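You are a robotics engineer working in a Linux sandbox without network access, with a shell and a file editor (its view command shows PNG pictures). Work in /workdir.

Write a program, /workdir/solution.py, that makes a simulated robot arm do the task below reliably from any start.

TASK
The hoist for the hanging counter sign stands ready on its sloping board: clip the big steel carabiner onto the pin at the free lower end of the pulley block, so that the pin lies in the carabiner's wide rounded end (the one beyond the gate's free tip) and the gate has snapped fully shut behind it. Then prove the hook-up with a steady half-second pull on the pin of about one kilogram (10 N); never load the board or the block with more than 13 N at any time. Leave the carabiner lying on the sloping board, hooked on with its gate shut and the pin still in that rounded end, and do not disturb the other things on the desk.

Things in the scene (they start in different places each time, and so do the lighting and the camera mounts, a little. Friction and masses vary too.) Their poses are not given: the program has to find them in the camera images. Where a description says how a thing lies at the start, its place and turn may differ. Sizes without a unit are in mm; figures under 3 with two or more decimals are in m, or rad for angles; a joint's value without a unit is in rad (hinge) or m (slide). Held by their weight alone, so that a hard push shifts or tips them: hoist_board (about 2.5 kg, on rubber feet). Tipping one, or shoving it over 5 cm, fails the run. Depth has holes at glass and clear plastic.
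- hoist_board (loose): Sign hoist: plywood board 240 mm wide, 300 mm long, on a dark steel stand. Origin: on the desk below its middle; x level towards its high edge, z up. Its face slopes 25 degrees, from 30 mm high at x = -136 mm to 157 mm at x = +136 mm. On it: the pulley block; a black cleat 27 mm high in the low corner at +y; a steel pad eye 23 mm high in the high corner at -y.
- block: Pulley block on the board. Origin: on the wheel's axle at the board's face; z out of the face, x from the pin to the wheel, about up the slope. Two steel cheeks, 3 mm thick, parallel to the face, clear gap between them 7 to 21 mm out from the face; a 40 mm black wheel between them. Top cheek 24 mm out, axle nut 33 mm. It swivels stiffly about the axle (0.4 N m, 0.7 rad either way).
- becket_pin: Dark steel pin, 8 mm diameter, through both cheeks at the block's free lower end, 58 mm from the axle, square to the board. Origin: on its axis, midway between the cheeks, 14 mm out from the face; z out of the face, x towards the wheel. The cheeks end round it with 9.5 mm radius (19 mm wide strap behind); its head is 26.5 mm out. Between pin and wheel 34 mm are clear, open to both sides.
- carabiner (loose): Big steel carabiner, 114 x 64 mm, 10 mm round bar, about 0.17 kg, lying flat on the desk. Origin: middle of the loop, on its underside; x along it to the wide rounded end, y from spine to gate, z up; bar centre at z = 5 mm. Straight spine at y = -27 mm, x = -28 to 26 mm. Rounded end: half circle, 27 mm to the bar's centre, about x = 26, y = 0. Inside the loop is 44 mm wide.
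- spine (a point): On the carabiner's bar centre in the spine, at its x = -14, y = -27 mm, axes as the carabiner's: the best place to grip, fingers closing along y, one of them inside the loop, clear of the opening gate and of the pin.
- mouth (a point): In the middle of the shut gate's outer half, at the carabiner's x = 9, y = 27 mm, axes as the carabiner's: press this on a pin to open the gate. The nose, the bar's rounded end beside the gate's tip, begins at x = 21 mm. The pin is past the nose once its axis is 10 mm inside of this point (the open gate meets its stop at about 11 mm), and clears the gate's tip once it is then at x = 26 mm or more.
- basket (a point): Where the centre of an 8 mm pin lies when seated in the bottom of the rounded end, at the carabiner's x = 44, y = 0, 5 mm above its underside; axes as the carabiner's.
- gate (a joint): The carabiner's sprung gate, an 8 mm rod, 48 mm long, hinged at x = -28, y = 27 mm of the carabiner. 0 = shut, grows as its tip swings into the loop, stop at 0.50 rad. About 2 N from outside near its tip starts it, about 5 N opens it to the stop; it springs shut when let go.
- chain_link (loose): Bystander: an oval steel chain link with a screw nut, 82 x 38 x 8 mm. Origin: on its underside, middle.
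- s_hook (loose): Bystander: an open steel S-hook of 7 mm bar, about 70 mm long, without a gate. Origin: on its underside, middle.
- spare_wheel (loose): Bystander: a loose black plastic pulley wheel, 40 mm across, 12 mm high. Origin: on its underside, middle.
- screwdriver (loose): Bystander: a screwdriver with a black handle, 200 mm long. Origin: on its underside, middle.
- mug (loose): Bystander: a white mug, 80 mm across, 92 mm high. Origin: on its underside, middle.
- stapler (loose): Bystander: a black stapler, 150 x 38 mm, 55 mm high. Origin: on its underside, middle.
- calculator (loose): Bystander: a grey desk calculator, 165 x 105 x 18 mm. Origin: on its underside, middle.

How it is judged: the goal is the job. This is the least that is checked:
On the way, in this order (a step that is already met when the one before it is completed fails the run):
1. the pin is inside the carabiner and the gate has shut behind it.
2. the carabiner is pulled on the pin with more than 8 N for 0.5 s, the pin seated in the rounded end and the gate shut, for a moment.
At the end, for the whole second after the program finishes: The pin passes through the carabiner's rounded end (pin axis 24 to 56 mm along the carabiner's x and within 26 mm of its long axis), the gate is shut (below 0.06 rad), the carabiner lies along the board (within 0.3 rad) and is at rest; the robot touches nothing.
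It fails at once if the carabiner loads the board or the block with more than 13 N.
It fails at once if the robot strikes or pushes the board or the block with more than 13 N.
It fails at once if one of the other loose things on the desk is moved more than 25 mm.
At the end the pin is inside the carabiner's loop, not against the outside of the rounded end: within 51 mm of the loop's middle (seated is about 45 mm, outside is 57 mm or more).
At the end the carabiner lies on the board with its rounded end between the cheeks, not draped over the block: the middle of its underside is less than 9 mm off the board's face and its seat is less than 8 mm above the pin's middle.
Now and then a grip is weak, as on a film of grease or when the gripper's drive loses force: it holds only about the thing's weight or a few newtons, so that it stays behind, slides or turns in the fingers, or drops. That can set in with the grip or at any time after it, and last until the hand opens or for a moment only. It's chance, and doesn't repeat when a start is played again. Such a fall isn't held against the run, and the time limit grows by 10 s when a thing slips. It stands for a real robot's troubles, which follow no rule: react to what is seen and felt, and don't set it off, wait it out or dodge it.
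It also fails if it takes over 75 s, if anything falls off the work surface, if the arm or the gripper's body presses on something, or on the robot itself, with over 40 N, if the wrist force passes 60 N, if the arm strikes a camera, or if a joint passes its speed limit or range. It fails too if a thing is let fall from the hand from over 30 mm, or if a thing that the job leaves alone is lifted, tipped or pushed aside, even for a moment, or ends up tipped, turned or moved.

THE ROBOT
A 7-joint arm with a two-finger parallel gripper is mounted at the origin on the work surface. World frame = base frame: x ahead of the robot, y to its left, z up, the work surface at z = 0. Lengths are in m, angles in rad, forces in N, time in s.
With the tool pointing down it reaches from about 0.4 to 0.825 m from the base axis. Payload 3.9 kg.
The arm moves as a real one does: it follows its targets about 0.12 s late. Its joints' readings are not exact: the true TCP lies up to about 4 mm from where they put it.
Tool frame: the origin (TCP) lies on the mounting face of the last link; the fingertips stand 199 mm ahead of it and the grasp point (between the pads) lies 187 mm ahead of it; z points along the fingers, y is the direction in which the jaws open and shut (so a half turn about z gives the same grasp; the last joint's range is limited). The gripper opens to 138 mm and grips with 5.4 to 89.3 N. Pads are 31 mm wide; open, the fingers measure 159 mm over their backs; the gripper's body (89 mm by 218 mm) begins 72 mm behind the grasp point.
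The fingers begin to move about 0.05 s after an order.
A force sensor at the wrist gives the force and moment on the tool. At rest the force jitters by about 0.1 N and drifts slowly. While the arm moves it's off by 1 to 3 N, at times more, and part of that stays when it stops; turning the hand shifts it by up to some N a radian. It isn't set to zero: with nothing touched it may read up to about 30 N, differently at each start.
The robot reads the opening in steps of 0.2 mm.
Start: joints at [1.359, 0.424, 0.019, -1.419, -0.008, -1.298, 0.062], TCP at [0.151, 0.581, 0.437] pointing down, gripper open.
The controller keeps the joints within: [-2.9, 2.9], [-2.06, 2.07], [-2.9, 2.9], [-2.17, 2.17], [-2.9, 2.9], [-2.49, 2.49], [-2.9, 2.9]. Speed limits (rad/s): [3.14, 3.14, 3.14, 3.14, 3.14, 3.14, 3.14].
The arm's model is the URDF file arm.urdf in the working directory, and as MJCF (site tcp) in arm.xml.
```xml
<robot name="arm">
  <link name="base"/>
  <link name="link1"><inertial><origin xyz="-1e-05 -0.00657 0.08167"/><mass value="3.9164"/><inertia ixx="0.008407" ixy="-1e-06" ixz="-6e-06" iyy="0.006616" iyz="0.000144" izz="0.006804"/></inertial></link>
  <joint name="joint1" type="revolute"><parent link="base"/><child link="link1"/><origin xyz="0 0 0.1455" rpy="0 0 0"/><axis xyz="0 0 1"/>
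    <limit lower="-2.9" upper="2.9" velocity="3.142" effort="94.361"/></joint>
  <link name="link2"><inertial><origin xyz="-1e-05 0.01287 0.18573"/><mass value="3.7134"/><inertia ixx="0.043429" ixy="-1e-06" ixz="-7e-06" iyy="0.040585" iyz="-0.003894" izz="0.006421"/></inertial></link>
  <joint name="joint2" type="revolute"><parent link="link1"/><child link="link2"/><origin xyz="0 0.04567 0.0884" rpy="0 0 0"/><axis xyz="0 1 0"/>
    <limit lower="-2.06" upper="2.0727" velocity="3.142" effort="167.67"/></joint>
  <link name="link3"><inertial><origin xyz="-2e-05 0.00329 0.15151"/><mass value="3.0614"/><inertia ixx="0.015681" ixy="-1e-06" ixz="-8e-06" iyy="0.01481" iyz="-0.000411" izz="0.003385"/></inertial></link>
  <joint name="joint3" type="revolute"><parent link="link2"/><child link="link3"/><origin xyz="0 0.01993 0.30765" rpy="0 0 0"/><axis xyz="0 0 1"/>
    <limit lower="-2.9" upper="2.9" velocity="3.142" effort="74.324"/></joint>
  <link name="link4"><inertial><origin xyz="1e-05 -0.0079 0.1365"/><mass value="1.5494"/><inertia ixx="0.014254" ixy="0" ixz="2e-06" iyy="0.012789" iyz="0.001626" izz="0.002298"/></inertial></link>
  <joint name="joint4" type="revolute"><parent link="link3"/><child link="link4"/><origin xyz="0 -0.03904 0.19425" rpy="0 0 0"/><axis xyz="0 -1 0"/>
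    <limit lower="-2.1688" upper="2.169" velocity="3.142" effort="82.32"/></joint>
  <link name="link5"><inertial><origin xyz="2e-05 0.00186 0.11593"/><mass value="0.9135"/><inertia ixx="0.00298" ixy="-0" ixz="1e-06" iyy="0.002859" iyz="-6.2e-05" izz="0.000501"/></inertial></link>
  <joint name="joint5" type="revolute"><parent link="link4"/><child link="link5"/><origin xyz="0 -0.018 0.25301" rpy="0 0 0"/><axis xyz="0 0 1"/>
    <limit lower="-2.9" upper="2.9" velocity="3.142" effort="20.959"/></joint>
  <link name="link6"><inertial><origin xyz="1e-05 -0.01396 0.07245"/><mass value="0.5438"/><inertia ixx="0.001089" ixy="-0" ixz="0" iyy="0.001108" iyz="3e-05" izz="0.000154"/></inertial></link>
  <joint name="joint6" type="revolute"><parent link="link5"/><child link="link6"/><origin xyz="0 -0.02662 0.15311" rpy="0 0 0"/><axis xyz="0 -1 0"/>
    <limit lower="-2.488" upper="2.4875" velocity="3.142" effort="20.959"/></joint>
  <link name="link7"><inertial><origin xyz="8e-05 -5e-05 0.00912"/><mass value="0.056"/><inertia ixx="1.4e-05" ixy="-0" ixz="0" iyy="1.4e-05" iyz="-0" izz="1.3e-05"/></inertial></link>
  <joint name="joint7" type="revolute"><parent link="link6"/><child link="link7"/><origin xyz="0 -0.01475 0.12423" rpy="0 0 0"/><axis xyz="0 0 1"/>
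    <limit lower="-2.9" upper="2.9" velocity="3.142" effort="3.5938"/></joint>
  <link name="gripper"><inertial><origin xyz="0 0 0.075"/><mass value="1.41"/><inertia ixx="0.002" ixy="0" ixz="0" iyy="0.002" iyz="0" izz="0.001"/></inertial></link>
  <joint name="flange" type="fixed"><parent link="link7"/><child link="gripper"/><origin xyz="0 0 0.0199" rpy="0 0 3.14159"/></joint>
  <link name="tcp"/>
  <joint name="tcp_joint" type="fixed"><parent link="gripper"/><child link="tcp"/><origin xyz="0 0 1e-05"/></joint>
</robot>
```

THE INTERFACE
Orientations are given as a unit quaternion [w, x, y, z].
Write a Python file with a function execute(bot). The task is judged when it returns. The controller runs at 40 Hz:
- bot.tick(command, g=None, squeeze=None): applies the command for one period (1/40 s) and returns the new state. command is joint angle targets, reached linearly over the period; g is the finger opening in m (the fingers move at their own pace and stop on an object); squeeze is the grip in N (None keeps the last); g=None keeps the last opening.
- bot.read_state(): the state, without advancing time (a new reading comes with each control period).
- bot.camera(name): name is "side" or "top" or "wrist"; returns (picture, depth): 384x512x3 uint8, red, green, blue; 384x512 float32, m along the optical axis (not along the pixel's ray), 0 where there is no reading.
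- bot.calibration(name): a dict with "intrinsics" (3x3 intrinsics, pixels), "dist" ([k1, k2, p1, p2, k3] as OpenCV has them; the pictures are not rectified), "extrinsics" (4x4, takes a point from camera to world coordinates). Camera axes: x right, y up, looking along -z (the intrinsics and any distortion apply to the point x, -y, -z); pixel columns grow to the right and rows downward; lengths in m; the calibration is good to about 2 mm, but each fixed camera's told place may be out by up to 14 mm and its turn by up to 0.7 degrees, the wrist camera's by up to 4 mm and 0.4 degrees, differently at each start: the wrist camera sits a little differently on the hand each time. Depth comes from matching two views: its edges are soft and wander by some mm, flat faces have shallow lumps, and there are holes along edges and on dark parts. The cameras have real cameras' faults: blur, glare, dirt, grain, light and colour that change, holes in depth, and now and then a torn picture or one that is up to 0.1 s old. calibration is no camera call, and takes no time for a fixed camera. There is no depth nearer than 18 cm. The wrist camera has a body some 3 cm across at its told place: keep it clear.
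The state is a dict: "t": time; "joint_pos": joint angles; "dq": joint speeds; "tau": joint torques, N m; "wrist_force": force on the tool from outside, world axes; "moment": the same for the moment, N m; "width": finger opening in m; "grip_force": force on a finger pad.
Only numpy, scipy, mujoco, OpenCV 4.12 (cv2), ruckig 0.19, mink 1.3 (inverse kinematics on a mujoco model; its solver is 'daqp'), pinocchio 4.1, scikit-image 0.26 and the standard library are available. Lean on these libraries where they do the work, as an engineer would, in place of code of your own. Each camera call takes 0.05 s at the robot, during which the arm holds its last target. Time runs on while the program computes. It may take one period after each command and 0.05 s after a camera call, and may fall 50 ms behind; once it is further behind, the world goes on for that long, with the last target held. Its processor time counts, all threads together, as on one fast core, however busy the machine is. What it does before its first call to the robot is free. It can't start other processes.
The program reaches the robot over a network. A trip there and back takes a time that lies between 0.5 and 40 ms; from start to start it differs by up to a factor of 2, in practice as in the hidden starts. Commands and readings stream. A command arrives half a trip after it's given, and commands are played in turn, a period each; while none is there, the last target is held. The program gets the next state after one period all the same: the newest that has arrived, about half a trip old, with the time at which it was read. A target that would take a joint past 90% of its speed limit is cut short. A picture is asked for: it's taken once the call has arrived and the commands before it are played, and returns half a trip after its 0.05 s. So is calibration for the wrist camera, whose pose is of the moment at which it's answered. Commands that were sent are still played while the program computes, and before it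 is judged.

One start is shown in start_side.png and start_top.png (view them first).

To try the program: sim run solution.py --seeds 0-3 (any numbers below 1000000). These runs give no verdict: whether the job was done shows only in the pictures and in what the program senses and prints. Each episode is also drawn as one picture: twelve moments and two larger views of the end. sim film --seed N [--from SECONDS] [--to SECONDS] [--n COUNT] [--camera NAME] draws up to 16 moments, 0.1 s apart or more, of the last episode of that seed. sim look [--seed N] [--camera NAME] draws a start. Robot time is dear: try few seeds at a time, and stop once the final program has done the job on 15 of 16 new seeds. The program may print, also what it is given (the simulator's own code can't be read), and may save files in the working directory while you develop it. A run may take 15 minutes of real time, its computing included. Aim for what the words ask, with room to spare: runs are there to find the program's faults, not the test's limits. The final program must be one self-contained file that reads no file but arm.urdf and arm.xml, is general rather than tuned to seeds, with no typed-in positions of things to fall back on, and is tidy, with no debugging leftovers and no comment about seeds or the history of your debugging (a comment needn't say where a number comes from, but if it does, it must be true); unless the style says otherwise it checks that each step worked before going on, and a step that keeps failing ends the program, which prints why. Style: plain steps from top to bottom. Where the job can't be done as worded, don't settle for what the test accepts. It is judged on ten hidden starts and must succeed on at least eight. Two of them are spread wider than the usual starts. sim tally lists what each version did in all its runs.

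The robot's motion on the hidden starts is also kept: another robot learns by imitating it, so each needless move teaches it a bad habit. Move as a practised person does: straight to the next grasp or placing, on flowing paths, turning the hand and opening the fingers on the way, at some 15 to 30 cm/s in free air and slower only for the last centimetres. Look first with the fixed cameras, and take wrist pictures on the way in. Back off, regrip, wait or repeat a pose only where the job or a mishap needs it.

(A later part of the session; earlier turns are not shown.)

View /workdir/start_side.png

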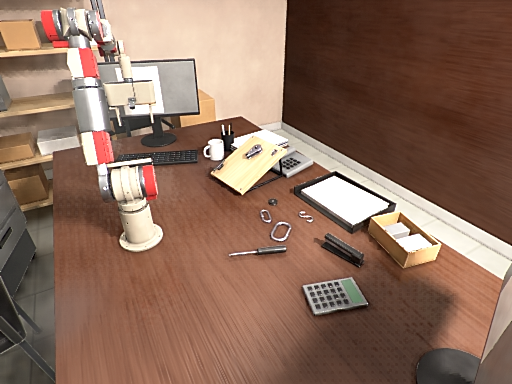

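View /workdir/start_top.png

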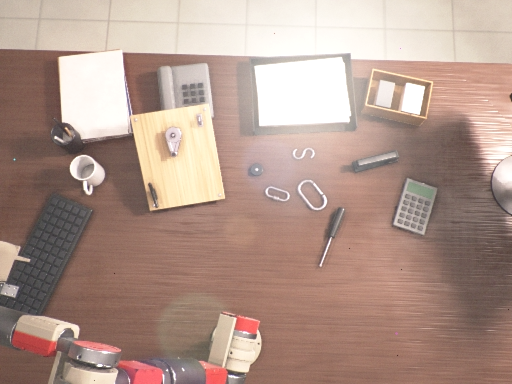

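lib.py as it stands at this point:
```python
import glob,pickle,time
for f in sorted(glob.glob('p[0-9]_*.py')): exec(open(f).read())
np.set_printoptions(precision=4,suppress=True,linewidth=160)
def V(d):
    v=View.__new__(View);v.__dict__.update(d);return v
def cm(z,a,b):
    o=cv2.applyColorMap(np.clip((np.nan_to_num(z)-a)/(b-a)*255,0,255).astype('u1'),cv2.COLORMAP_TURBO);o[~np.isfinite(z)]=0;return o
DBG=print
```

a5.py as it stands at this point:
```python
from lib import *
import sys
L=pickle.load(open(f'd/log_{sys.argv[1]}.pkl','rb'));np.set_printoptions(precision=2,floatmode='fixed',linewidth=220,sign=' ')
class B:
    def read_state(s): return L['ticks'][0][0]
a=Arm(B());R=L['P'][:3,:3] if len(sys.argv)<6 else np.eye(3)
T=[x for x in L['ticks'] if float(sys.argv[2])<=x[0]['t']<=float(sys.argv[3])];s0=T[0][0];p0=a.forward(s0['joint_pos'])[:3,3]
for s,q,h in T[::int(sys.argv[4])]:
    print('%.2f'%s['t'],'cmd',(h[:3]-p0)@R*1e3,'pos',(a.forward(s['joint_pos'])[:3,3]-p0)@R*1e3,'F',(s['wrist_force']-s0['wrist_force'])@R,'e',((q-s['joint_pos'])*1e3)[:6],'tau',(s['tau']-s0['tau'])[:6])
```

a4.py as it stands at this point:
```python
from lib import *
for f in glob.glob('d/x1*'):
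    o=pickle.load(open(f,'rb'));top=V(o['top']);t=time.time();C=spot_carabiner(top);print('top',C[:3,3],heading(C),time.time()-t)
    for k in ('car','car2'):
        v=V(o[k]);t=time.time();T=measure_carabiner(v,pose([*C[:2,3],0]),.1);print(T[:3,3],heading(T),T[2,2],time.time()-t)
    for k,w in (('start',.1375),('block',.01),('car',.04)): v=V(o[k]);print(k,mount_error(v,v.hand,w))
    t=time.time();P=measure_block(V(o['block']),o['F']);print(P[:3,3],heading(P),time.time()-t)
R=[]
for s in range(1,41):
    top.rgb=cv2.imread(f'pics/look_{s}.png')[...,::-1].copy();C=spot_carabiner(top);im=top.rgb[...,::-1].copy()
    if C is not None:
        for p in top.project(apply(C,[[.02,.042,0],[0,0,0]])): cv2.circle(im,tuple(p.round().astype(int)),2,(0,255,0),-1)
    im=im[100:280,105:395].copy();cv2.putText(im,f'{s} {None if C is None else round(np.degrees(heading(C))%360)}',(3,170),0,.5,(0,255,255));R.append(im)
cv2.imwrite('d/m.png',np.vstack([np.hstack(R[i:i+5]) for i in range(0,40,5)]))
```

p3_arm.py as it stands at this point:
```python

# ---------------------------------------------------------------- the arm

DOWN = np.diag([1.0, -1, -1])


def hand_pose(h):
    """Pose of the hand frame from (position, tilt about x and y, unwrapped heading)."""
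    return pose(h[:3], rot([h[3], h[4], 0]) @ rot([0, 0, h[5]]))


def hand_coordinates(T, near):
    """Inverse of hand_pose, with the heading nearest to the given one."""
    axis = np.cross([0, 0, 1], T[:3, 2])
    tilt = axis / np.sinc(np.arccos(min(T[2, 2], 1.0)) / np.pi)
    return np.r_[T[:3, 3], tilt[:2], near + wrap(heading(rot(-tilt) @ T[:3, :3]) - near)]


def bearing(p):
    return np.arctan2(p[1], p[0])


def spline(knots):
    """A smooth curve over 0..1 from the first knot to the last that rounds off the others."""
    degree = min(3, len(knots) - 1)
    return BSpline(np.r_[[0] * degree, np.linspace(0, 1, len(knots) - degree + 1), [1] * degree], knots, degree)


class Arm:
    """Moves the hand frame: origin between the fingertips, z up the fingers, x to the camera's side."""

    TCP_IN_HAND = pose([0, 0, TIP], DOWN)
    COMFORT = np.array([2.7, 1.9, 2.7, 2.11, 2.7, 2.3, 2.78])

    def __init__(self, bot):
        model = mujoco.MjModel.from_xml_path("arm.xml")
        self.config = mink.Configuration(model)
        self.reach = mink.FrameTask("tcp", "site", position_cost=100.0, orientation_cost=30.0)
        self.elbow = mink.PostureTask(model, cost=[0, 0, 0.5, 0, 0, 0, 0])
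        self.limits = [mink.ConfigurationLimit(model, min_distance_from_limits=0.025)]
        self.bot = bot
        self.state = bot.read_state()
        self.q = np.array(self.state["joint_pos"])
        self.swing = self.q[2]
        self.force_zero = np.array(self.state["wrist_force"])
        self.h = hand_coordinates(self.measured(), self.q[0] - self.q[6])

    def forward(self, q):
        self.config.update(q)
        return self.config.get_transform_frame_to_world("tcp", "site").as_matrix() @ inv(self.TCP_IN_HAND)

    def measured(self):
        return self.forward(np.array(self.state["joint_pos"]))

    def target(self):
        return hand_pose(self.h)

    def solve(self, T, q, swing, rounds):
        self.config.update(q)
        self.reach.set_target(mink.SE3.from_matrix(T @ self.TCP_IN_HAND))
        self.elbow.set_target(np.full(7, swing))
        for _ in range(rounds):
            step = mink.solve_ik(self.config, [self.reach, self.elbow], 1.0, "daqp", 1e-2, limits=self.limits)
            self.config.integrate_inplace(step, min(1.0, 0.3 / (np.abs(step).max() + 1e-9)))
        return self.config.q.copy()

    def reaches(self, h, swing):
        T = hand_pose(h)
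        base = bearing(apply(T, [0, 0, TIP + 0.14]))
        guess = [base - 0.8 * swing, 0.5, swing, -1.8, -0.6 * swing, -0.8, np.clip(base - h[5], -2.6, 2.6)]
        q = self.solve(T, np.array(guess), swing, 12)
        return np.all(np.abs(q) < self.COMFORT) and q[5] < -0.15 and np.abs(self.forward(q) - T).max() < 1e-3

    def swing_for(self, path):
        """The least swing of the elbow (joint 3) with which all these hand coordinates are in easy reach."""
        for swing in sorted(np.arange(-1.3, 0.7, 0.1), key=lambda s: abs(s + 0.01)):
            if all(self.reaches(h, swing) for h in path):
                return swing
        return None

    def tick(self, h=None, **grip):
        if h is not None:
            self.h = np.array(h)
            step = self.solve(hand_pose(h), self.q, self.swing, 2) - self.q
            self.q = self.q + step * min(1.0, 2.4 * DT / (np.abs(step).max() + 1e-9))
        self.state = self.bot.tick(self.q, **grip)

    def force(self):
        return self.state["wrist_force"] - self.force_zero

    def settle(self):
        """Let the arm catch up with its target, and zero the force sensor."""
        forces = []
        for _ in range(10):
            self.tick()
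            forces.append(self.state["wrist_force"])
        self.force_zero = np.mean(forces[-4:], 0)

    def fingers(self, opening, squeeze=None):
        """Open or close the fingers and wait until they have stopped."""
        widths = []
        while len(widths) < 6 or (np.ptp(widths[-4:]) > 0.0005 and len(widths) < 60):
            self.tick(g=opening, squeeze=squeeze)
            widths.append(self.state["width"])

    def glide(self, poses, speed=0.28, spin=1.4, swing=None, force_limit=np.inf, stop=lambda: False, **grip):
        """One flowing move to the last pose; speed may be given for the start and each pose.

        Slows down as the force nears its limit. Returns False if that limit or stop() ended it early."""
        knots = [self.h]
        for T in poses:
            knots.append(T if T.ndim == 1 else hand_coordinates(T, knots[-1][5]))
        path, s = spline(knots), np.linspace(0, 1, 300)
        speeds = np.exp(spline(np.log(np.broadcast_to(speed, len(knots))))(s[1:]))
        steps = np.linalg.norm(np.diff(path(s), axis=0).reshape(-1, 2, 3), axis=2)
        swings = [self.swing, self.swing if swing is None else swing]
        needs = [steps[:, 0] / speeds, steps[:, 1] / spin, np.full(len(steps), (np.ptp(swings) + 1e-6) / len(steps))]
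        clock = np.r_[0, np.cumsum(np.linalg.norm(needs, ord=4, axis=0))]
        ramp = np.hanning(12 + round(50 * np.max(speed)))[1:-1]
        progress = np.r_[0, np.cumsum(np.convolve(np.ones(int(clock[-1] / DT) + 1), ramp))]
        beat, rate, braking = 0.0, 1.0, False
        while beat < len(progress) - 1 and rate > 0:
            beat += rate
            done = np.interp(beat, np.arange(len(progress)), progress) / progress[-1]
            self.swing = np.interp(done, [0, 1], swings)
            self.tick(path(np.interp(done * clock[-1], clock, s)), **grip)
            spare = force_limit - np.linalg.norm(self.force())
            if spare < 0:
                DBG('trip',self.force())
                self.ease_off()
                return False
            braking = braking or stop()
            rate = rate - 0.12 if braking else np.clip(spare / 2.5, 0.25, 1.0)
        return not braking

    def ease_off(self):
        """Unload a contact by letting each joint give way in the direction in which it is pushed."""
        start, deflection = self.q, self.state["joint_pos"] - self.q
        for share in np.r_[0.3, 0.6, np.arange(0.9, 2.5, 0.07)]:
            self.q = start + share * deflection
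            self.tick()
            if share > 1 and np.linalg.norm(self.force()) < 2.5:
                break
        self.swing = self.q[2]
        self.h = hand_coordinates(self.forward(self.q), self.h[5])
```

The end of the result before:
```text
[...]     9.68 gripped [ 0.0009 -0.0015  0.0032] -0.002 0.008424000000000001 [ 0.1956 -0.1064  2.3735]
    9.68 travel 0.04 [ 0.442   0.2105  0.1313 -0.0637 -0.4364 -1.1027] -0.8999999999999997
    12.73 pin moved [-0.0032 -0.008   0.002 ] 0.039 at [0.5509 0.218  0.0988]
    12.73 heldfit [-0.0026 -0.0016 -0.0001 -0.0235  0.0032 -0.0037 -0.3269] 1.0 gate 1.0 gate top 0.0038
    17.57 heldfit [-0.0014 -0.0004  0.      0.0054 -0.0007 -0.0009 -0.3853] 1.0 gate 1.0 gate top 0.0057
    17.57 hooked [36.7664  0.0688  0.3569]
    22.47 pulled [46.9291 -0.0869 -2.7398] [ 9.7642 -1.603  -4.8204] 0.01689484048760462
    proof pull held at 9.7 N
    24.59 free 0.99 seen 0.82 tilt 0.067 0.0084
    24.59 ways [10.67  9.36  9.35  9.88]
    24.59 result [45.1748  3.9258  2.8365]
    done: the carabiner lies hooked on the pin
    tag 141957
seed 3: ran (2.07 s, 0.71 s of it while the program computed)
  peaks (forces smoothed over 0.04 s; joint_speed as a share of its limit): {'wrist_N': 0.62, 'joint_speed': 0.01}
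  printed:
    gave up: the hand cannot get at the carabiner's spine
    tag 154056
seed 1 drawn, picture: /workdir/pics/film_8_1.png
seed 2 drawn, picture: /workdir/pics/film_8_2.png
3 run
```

```bash
cd /workdir; python plot.py 141957 12; cat > a8.py <<'E'
from lib import *
import sys
L=pickle.load(open(f'd/log_{sys.argv[1]}.pkl','rb'));v=V(L['views'][0]);level_on_desk(v);F=find_board(v);print(F,find_block(v,F,1),spot_carabiner(v),sep='\n')
E
python a8.py 154056;python a5.py 141957 17.3 23.4 6
```

View /workdir/d/m.png

View /workdir/pics/film_8_2.png

```text
lag 0.1125
[[ 0.9031 -0.0345 -0.428   0.4558]
 [ 0.032   0.9994 -0.0131  0.0824]
 [ 0.4282 -0.0019  0.9037  0.092 ]
 [ 0.      0.      0.      1.    ]]
[[ 0.8856  0.1805 -0.428   0.4752]
 [-0.2058  0.9785 -0.0131  0.0958]
 [ 0.4165  0.0996  0.9037  0.1014]
 [ 0.      0.      0.      1.    ]]
[[-0.7787  0.6273  0.      0.3414]
 [-0.6273 -0.7787  0.     -0.2952]
 [ 0.      0.      1.      0.005 ]
 [ 0.      0.      0.      1.    ]]
17.30 cmd [-3.64 -3.58  1.18] pos [ 0.00  0.00  0.00] F [ 0.00  0.00  0.00] e [  1.54  -9.64   0.80 -12.81   6.41   5.97] tau [ 0.00  0.00  0.00  0.00  0.00  0.00]
17.45 cmd [-3.64 -3.59  1.18] pos [-1.19 -2.18  0.21] F [-0.40  0.05 -1.01] e [ 1.74 -6.18  0.79 -6.98  2.99  2.62] tau [ 1.13  0.15  0.52  0.10 -0.01  0.12]
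17.67 cmd [-3.82 -3.57  1.18] pos [-2.22 -3.85  0.89] F [-0.29 -0.09 -0.35] e [ 2.11 -1.65  0.80 -2.47  1.08  1.04] tau [ 3.21  0.56  1.35  0.01  0.00 -0.04]
17.82 cmd [-4.87 -3.50  1.18] pos [-2.75 -4.40  1.04] F [ 0.19  0.06 -0.38] e [ 3.86 -0.28  0.82 -2.29  0.55  1.29] tau [ 4.20  0.63  1.84 -0.01  0.04 -0.04]
17.97 cmd [-5.92 -3.42  1.18] pos [-4.13 -4.27  1.16] F [-0.29 -0.02 -0.38] e [ 3.34  0.15  0.81 -1.81  0.26  1.28] tau [ 4.07  0.70  2.39 -0.05 -0.05  0.02]
18.12 cmd [-6.97 -3.34  1.18] pos [-5.50 -3.85  1.30] F [ 0.16  0.23 -0.36] e [ 2.41  0.34  0.80 -1.60  0.13  1.16] tau [ 4.04  1.29  2.96 -0.04  0.03  0.01]
18.27 cmd [-8.02 -3.27  1.18] pos [-6.71 -3.58  1.41] F [-0.02  0.16 -0.20] e [ 1.91  0.57  0.81 -1.49  0.08  1.12] tau [ 4.05  2.18  3.41 -0.09  0.07  0.01]
18.42 cmd [-9.07 -3.22  1.18] pos [-7.79 -3.41  1.48] F [-0.12  0.03 -0.26] e [ 1.72  0.75  0.82 -1.50  0.09  1.12] tau [ 4.11  3.44  3.90 -0.08 -0.01 -0.03]
18.57 cmd [-10.12  -3.22   1.18] pos [-8.82 -3.35  1.53] F [-0.21  0.31 -0.52] e [ 1.67  0.89  0.82 -1.53  0.11  1.13] tau [ 4.08  4.73  4.46 -0.14 -0.01  0.01]
18.72 cmd [-11.17  -3.22   1.18] pos [-9.83 -3.37  1.55] F [ 0.20  0.18 -0.71] e [ 1.76  1.01  0.82 -1.52  0.11  1.11] tau [ 4.15  6.28  4.97 -0.11  0.04  0.02]
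18.87 cmd [-12.22  -3.22   1.18] pos [-10.55  -3.34   1.58] F [ 0.69  0.34 -1.22] e [ 2.08  1.16  0.83 -1.65  0.16  0.62] tau [ 4.17  8.06  5.55 -0.26  0.07 -0.15]
19.02 cmd [-13.27  -3.22   1.18] pos [-10.86  -3.64   1.56] F [ 1.38  0.30 -1.90] e [ 3.14  1.33  0.99 -1.82  0.39 -0.12] tau [ 4.82 10.09  6.14 -0.63  0.15 -0.50]
19.17 cmd [-14.31  -3.22   1.18] pos [-11.22  -3.30   1.72] F [ 3.54  0.05 -2.54] e [ 3.09  1.48  1.22 -2.20  0.65 -1.40] tau [ 5.68 12.25  6.78 -1.08  0.24 -1.08]
19.32 cmd [-15.13  -3.22   1.18] pos [-11.47  -3.24   1.82] F [ 5.50 -0.31 -3.22] e [ 3.03  1.60  1.52 -2.09  0.93 -2.89] tau [ 6.63 13.61  7.18 -1.45  0.46 -1.67]
19.47 cmd [-15.75  -3.22   1.18] pos [-11.60  -3.18   1.88] F [ 6.45 -0.49 -3.54] e [ 3.11  1.71  1.66 -2.02  1.07 -4.17] tau [ 7.16 13.90  7.24 -1.63  0.41 -1.88]
19.62 cmd [-16.25  -3.22   1.18] pos [-11.72  -3.08   1.92] F [ 6.79 -0.70 -3.78] e [ 3.27  1.81  1.75 -2.06  0.68 -5.10] tau [ 7.45 14.13  7.25 -1.82  0.26 -2.14]
19.77 cmd [-16.66  -3.22   1.18] pos [-11.77  -3.03   1.95] F [ 7.56 -0.64 -3.86] e [ 3.42  1.88  1.84 -2.09  0.76 -5.90] tau [ 7.82 14.37  7.24 -1.91  0.35 -2.27]
19.92 cmd [-17.03  -3.22   1.18] pos [-11.79  -2.99   1.97] F [ 7.42 -0.80 -4.05] e [ 3.53  1.94  1.86 -1.99  0.84 -6.94] tau [ 7.95 14.50  7.22 -1.79  0.29 -2.31]
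20.07 cmd [-17.38  -3.22   1.18] pos [-11.81  -2.94   1.98] F [ 7.78 -0.85 -4.23] e [ 3.64  1.99  1.88 -1.92  0.90 -7.95] tau [ 8.01 14.68  7.22 -1.87  0.39 -2.26]
20.22 cmd [-17.70  -3.22   1.18] pos [-11.82  -2.90   2.00] F [ 7.74 -1.01 -4.51] e [ 3.72  2.04  1.90 -1.83  0.96 -8.93] tau [ 8.18 14.79  7.21 -1.77  0.37 -2.28]
20.37 cmd [-18.02  -3.22   1.18] pos [-11.98  -2.86   2.03] F [ 7.67 -1.13 -4.40] e [ 3.75  2.11  1.91 -1.79  1.03 -9.41] tau [ 8.16 14.91  7.20 -1.73  0.46 -2.32]
20.52 cmd [-18.34  -3.22   1.18] pos [-12.00  -2.84   2.04] F [ 7.81 -1.29 -4.57] e [  3.87   2.15   1.95  -1.72   1.09 -10.27] tau [ 8.37 15.07  7.18 -1.73  0.40 -2.24]
20.67 cmd [-18.64  -3.22   1.18] pos [-12.02  -2.79   2.06] F [ 8.08 -1.32 -4.75] e [  3.93   2.20   1.96  -1.65   1.15 -11.13] tau [ 8.41 15.20  7.20 -1.64  0.46 -2.31]
20.82 cmd [-18.92  -3.22   1.18] pos [-12.03  -2.75   2.07] F [ 8.04 -1.35 -4.78] e [  4.01   2.24   1.98  -1.58   1.20 -11.95] tau [ 8.57 15.40  7.24 -1.64  0.53 -2.33]
20.97 cmd [-19.19  -3.22   1.18] pos [-12.05  -2.64   2.10] F [ 8.31 -1.52 -4.94] e [  4.03   2.29   1.98  -1.59   1.27 -12.70] tau [ 8.46 15.45  7.18 -1.64  0.49 -2.29]
21.12 cmd [-19.45  -3.22   1.18] pos [-12.08  -2.61   2.12] F [ 8.38 -1.41 -5.07] e [  4.10   2.34   2.01  -1.55   1.34 -13.32] tau [ 8.69 15.62  7.22 -1.71  0.53 -2.38]
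21.27 cmd [-19.66  -3.22   1.18] pos [-12.11  -2.57   2.15] F [ 8.63 -1.44 -5.20] e [  4.19   2.39   2.06  -1.61   1.39 -13.68] tau [ 8.81 15.65  7.22 -1.82  0.57 -2.44]
21.42 cmd [-19.84  -3.22   1.18] pos [-12.35  -2.52   2.16] F [ 8.43 -1.36 -4.72] e [  4.12   2.44   2.04  -1.58   1.02 -13.66] tau [ 8.57 15.80  7.14 -1.72  0.35 -2.43]
21.57 cmd [-20.04  -3.22   1.18] pos [-12.45  -2.46   2.19] F [ 8.83 -1.54 -4.77] e [  4.17   2.47   2.10  -1.72   0.93 -13.68] tau [ 8.83 15.81  7.23 -1.97  0.37 -2.45]
21.72 cmd [-20.19  -3.22   1.18] pos [-12.46  -2.45   2.19] F [ 9.12 -1.63 -4.74] e [  4.21   2.49   2.12  -1.68   0.96 -14.11] tau [ 8.87 16.00  7.16 -1.88  0.44 -2.48]
21.87 cmd [-20.30  -3.22   1.18] pos [-12.48  -2.41   2.21] F [ 9.32 -1.58 -5.04] e [  4.21   2.52   2.14  -1.68   1.01 -14.34] tau [ 9.06 16.00  7.26 -1.97  0.35 -2.50]
22.02 cmd [-20.38  -3.22   1.18] pos [-12.48  -2.40   2.22] F [ 9.46 -1.68 -5.12] e [  4.24   2.53   2.16  -1.70   1.03 -14.50] tau [ 9.00 16.08  7.20 -1.91  0.41 -2.50]
22.17 cmd [-20.45  -3.22   1.18] pos [-12.50  -2.39   2.23] F [ 9.52 -1.62 -5.12] e [  4.26   2.55   2.17  -1.71   1.04 -14.60] tau [ 9.06 16.10  7.20 -1.97  0.40 -2.62]
22.32 cmd [-20.50  -3.22   1.18] pos [-12.51  -2.39   2.23] F [ 9.61 -1.51 -5.19] e [  4.28   2.56   2.18  -1.71   1.06 -14.70] tau [ 9.17 16.11  7.19 -2.04  0.37 -2.54]
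22.47 cmd [-20.54  -3.22   1.18] pos [-12.51  -2.38   2.24] F [ 9.69 -1.53 -5.30] e [  4.28   2.57   2.20  -1.71   1.09 -14.78] tau [ 9.16 16.14  7.21 -2.07  0.47 -2.62]
22.62 cmd [-20.54  -3.22   1.18] pos [-12.49  -2.25   2.20] F [ 8.31 -1.55 -5.06] e [-0.55 -0.32 -0.49  0.37 -0.24  0.85] tau [ 3.23  9.85  5.27 -0.43  0.13 -2.13]
22.77 cmd [-20.54  -3.22   1.18] pos [-12.22  -2.24   2.01] F [ 3.85 -1.65 -4.83] e [-1.98 -1.49 -2.00  1.75 -0.98  4.69] tau [ 2.06  7.24  4.11  0.60 -0.14 -0.69]
22.92 cmd [-20.54  -3.22   1.18] pos [-11.74  -2.11   1.87] F [ 0.75 -0.97 -4.92] e [-3.32 -2.62 -3.48  2.88 -1.69  8.39] tau [ 0.98  3.80  2.45  2.12 -0.47  0.53]
23.07 cmd [-20.54  -3.22   1.18] pos [-9.60 -1.85  1.77] F [-1.23  0.17 -5.93] e [-3.58 -3.75 -4.75  3.70 -2.25  8.54] tau [ 0.41 -2.11 -0.71  4.81 -1.06  1.04]
23.22 cmd [-0.92 -1.32  3.96] pos [-3.06 -0.44  3.37] F [ 3.42  1.79  1.77] e [-2.79 -1.39 -1.87  2.26 -2.02 -2.71] tau [-0.28  3.48  1.16  7.74 -1.67 -0.98]
23.37 cmd [-0.92 -1.32  3.96] pos [-0.73 -2.00  3.83] F [ 2.61  1.20  2.08] e [-0.40  0.10  0.13  2.51 -1.01 -4.40] tau [ 0.26  2.35  1.27  9.79 -1.55 -1.44]
```

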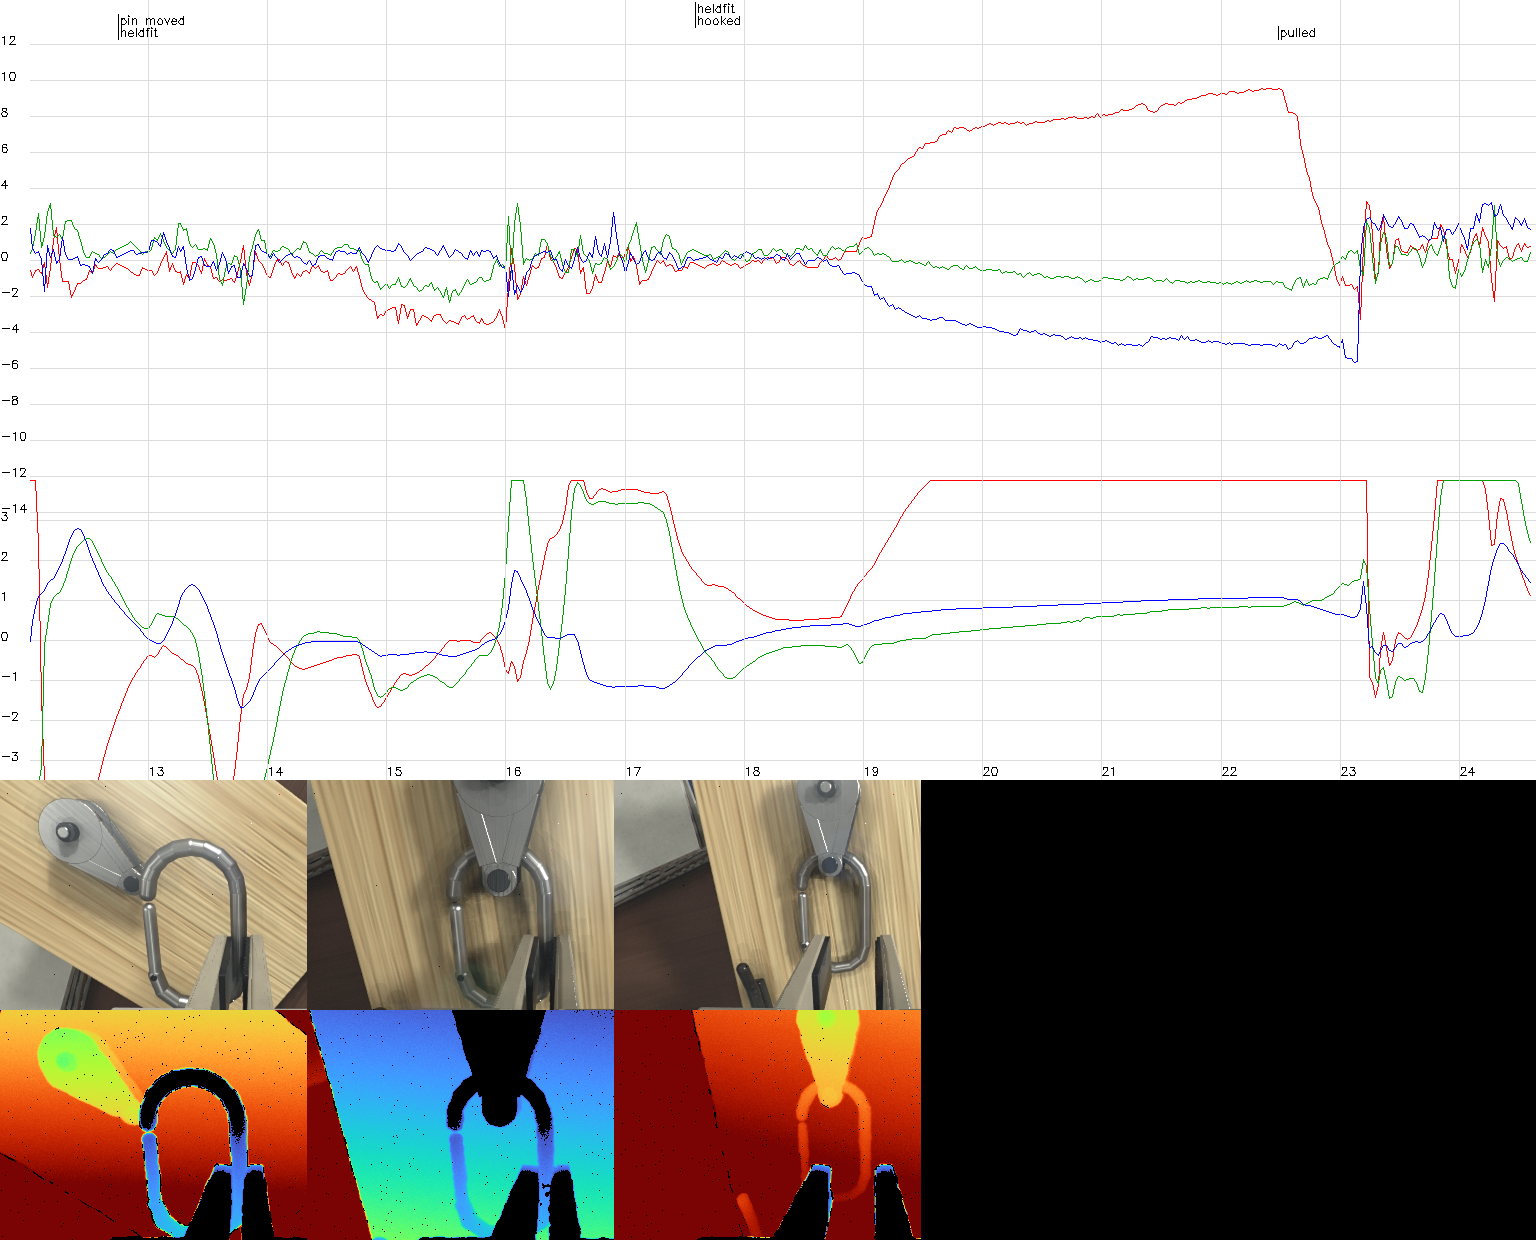

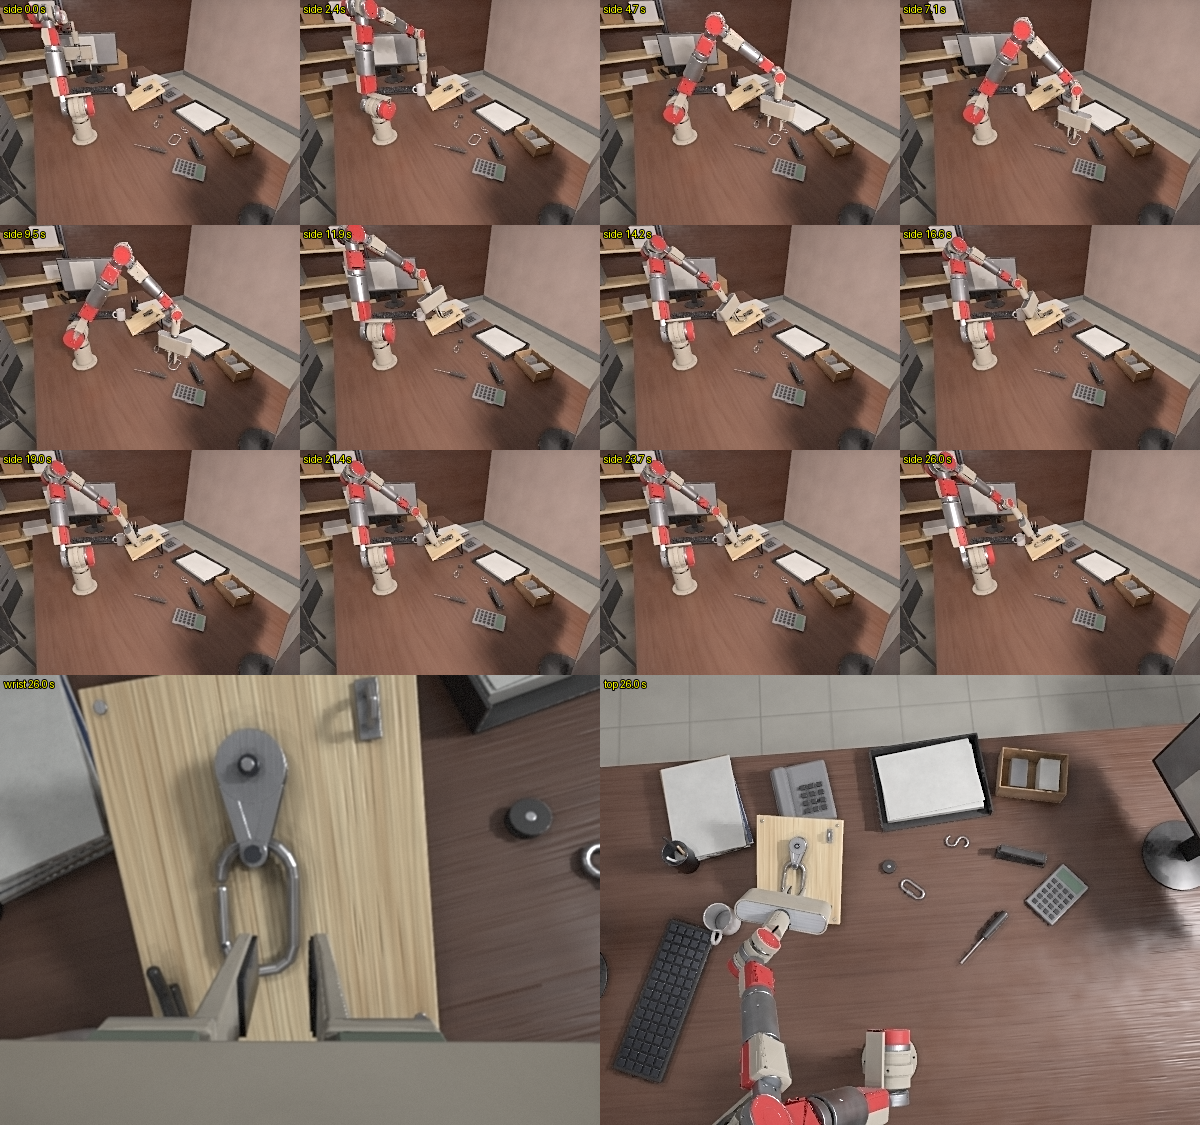

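```bash
cd /workdir; sed -i 's/np.arange(-1.3, 0.7, 0.1)/np.arange(-1.9, 0.7, 0.1)/; s/2.7, 2.11, 2.7/2.7, 2.125, 2.7/; s/from_limits=0.025/from_limits=0.02/' p3_arm.py
cat > a9.py <<'E'
from lib import *
ref=cv2.imread('pics/look_3.png');g=lambda i:cv2.normalize(cv2.GaussianBlur(i,(0,0),1).astype('f4'),None)
tp=g(ref)[312:380,222:275];out=[]
tb=ref[155:192,205:228]
for s in range(1,41):
    im=cv2.imread(f'pics/look_{s}.png');b=cv2.minMaxLoc(cv2.matchTemplate(np.pad(g(im),((0,25),(0,0),(0,0)),'edge')[270:],tp,cv2.TM_CCOEFF_NORMED))[3]
    f=cv2.GaussianBlur(im,(0,0),1.5).astype(int);y=f[...,1]-f[...,0];m=(y>22)&(f[...,1]>85);m[:,300:]=0;m[270:]=0;m[:80]=0
    l,n=ndimage.label(ndimage.binary_opening(m,iterations=2));k=l==1+np.argmax(np.bincount(l.ravel())[1:]);r=cv2.minAreaRect(np.argwhere(k)[:,::-1].astype('f4'))
    out.append((b[1]-r[0][1],b[0]-r[0][0],min(r[1])))
o=np.array(out);xy=(o[:,:2]-o[2,:2])*.0031+[.456,.082]
print([(s+1,*xy[s].round(3).tolist()) for s in np.argsort(xy[:,0]) if 70<o[s,2]<92])
L=pickle.load(open('d/log_141957.pkl','rb'))
class B:
    def read_state(s): return L['ticks'][0][0]
j=Job(B())
for y in (.05,.12,.2):
 for hd in (-.45,-.2,.1,.45):
  row=[]
  for x in (.44,.46,.48,.5,.53,.56):
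    j.pin=pose([x,y,.1])@turn(hd/2)@pitch(-SLOPE)@turn(hd/2);r=[]
    for A in (.8,.6,.4):
        import lib;lib.CLIP_ANGLE=A
        r.append(next(('%.2f'%l for l in np.arange(0,.6,.08) if j.swing_at_board(inv(pose(GRIP-[0,0,.003])@pitch(l))) is not None),' -- '))
    row.append('/'.join(r))
  print(y,hd,*row,sep='\t')
E
python a9.py
```

```text
[(np.int64(18), 0.316, 0.025), (np.int64(3), 0.456, 0.082), (np.int64(27), 0.461, 0.169), (np.int64(40), 0.471, 0.195), (np.int64(35), 0.476, 0.147), (np.int64(31), 0.477, 0.161), (np.int64(5), 0.484, 0.25), (np.int64(16), 0.487, 0.146), (np.int64(14), 0.49, 0.132), (np.int64(21), 0.491, 0.204), (np.int64(20), 0.499, 0.211), (np.int64(28), 0.499, 0.103), (np.int64(6), 0.504, 0.175), (np.int64(33), 0.508, 0.141), (np.int64(2), 0.511, 0.254), (np.int64(37), 0.513, 0.199), (np.int64(13), 0.513, 0.251), (np.int64(4), 0.516, 0.06), (np.int64(1), 0.523, 0.202), (np.int64(32), 0.526, 0.174), (np.int64(29), 0.528, 0.203), (np.int64(23), 0.53, 0.159), (np.int64(39), 0.532, 0.229), (np.int64(15), 0.534, 0.188), (np.int64(10), 0.544, 0.116), (np.int64(19), 0.544, 0.222), (np.int64(12), 0.544, 0.161), (np.int64(8), 0.546, 0.178), (np.int64(38), 0.548, 0.171), (np.int64(17), 0.551, 0.175), (np.int64(30), 0.552, 0.224), (np.int64(26), 0.554, 0.184), (np.int64(22), 0.554, 0.149), (np.int64(36), 0.558, 0.172), (np.int64(24), 0.558, 0.169), (np.int64(25), 0.601, 0.216), (np.int64(7), 0.612, 0.126)]
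0.05	-0.45	 -- / -- /0.48	 -- /0.56/0.40	 -- /0.40/0.32	0.48/0.32/0.24	0.32/0.16/0.08	0.00/0.00/0.00
0.05	-0.2	0.56/0.40/0.32	0.48/0.40/0.32	0.40/0.32/0.24	0.32/0.24/0.16	0.16/0.16/0.08	0.08/0.00/0.00
0.05	0.1	0.40/0.32/0.32	0.32/0.24/0.24	0.24/0.24/0.24	0.16/0.16/0.16	0.08/0.08/0.08	0.00/0.00/0.00
0.05	0.45	0.32/0.32/0.32	0.24/0.24/0.24	0.16/0.16/0.16	0.08/0.08/0.08	0.00/0.00/0.00	0.00/0.00/0.00
0.12	-0.45	 -- / -- /0.48	 -- /0.56/0.40	 -- /0.48/0.32	0.56/0.32/0.24	0.00/0.08/0.08	0.00/0.00/0.00
0.12	-0.2	 -- /0.48/0.40	0.56/0.40/0.32	0.48/0.32/0.24	0.32/0.24/0.16	0.16/0.08/0.08	0.00/0.00/0.00
0.12	0.1	0.40/0.32/0.32	0.32/0.24/0.24	0.24/0.24/0.16	0.24/0.16/0.16	0.08/0.08/0.08	0.00/0.00/0.00
0.12	0.45	0.32/0.32/0.32	0.24/0.24/0.24	0.16/0.16/0.16	0.08/0.08/0.08	0.00/0.00/0.00	0.00/0.00/0.00
0.2	-0.45	 -- / -- /0.40	 -- /0.48/0.24	0.00/0.24/0.08	0.00/0.00/0.00	0.00/0.00/0.00	0.00/0.00/0.00
0.2	-0.2	 -- /0.40/0.32	0.56/0.32/0.24	0.32/0.16/0.16	0.08/0.08/0.00	0.00/0.00/0.00	0.00/0.00/0.00
0.2	0.1	0.40/0.32/0.24	0.32/0.24/0.16	0.24/0.16/0.08	0.16/0.08/0.08	0.00/0.00/0.00	0.00/0.00/0.00
0.2	0.45	0.24/0.24/0.24	0.16/0.16/0.16	0.16/0.08/0.08	0.08/0.08/0.08	0.00/0.00/0.00	0.00/0.00/0.00
```

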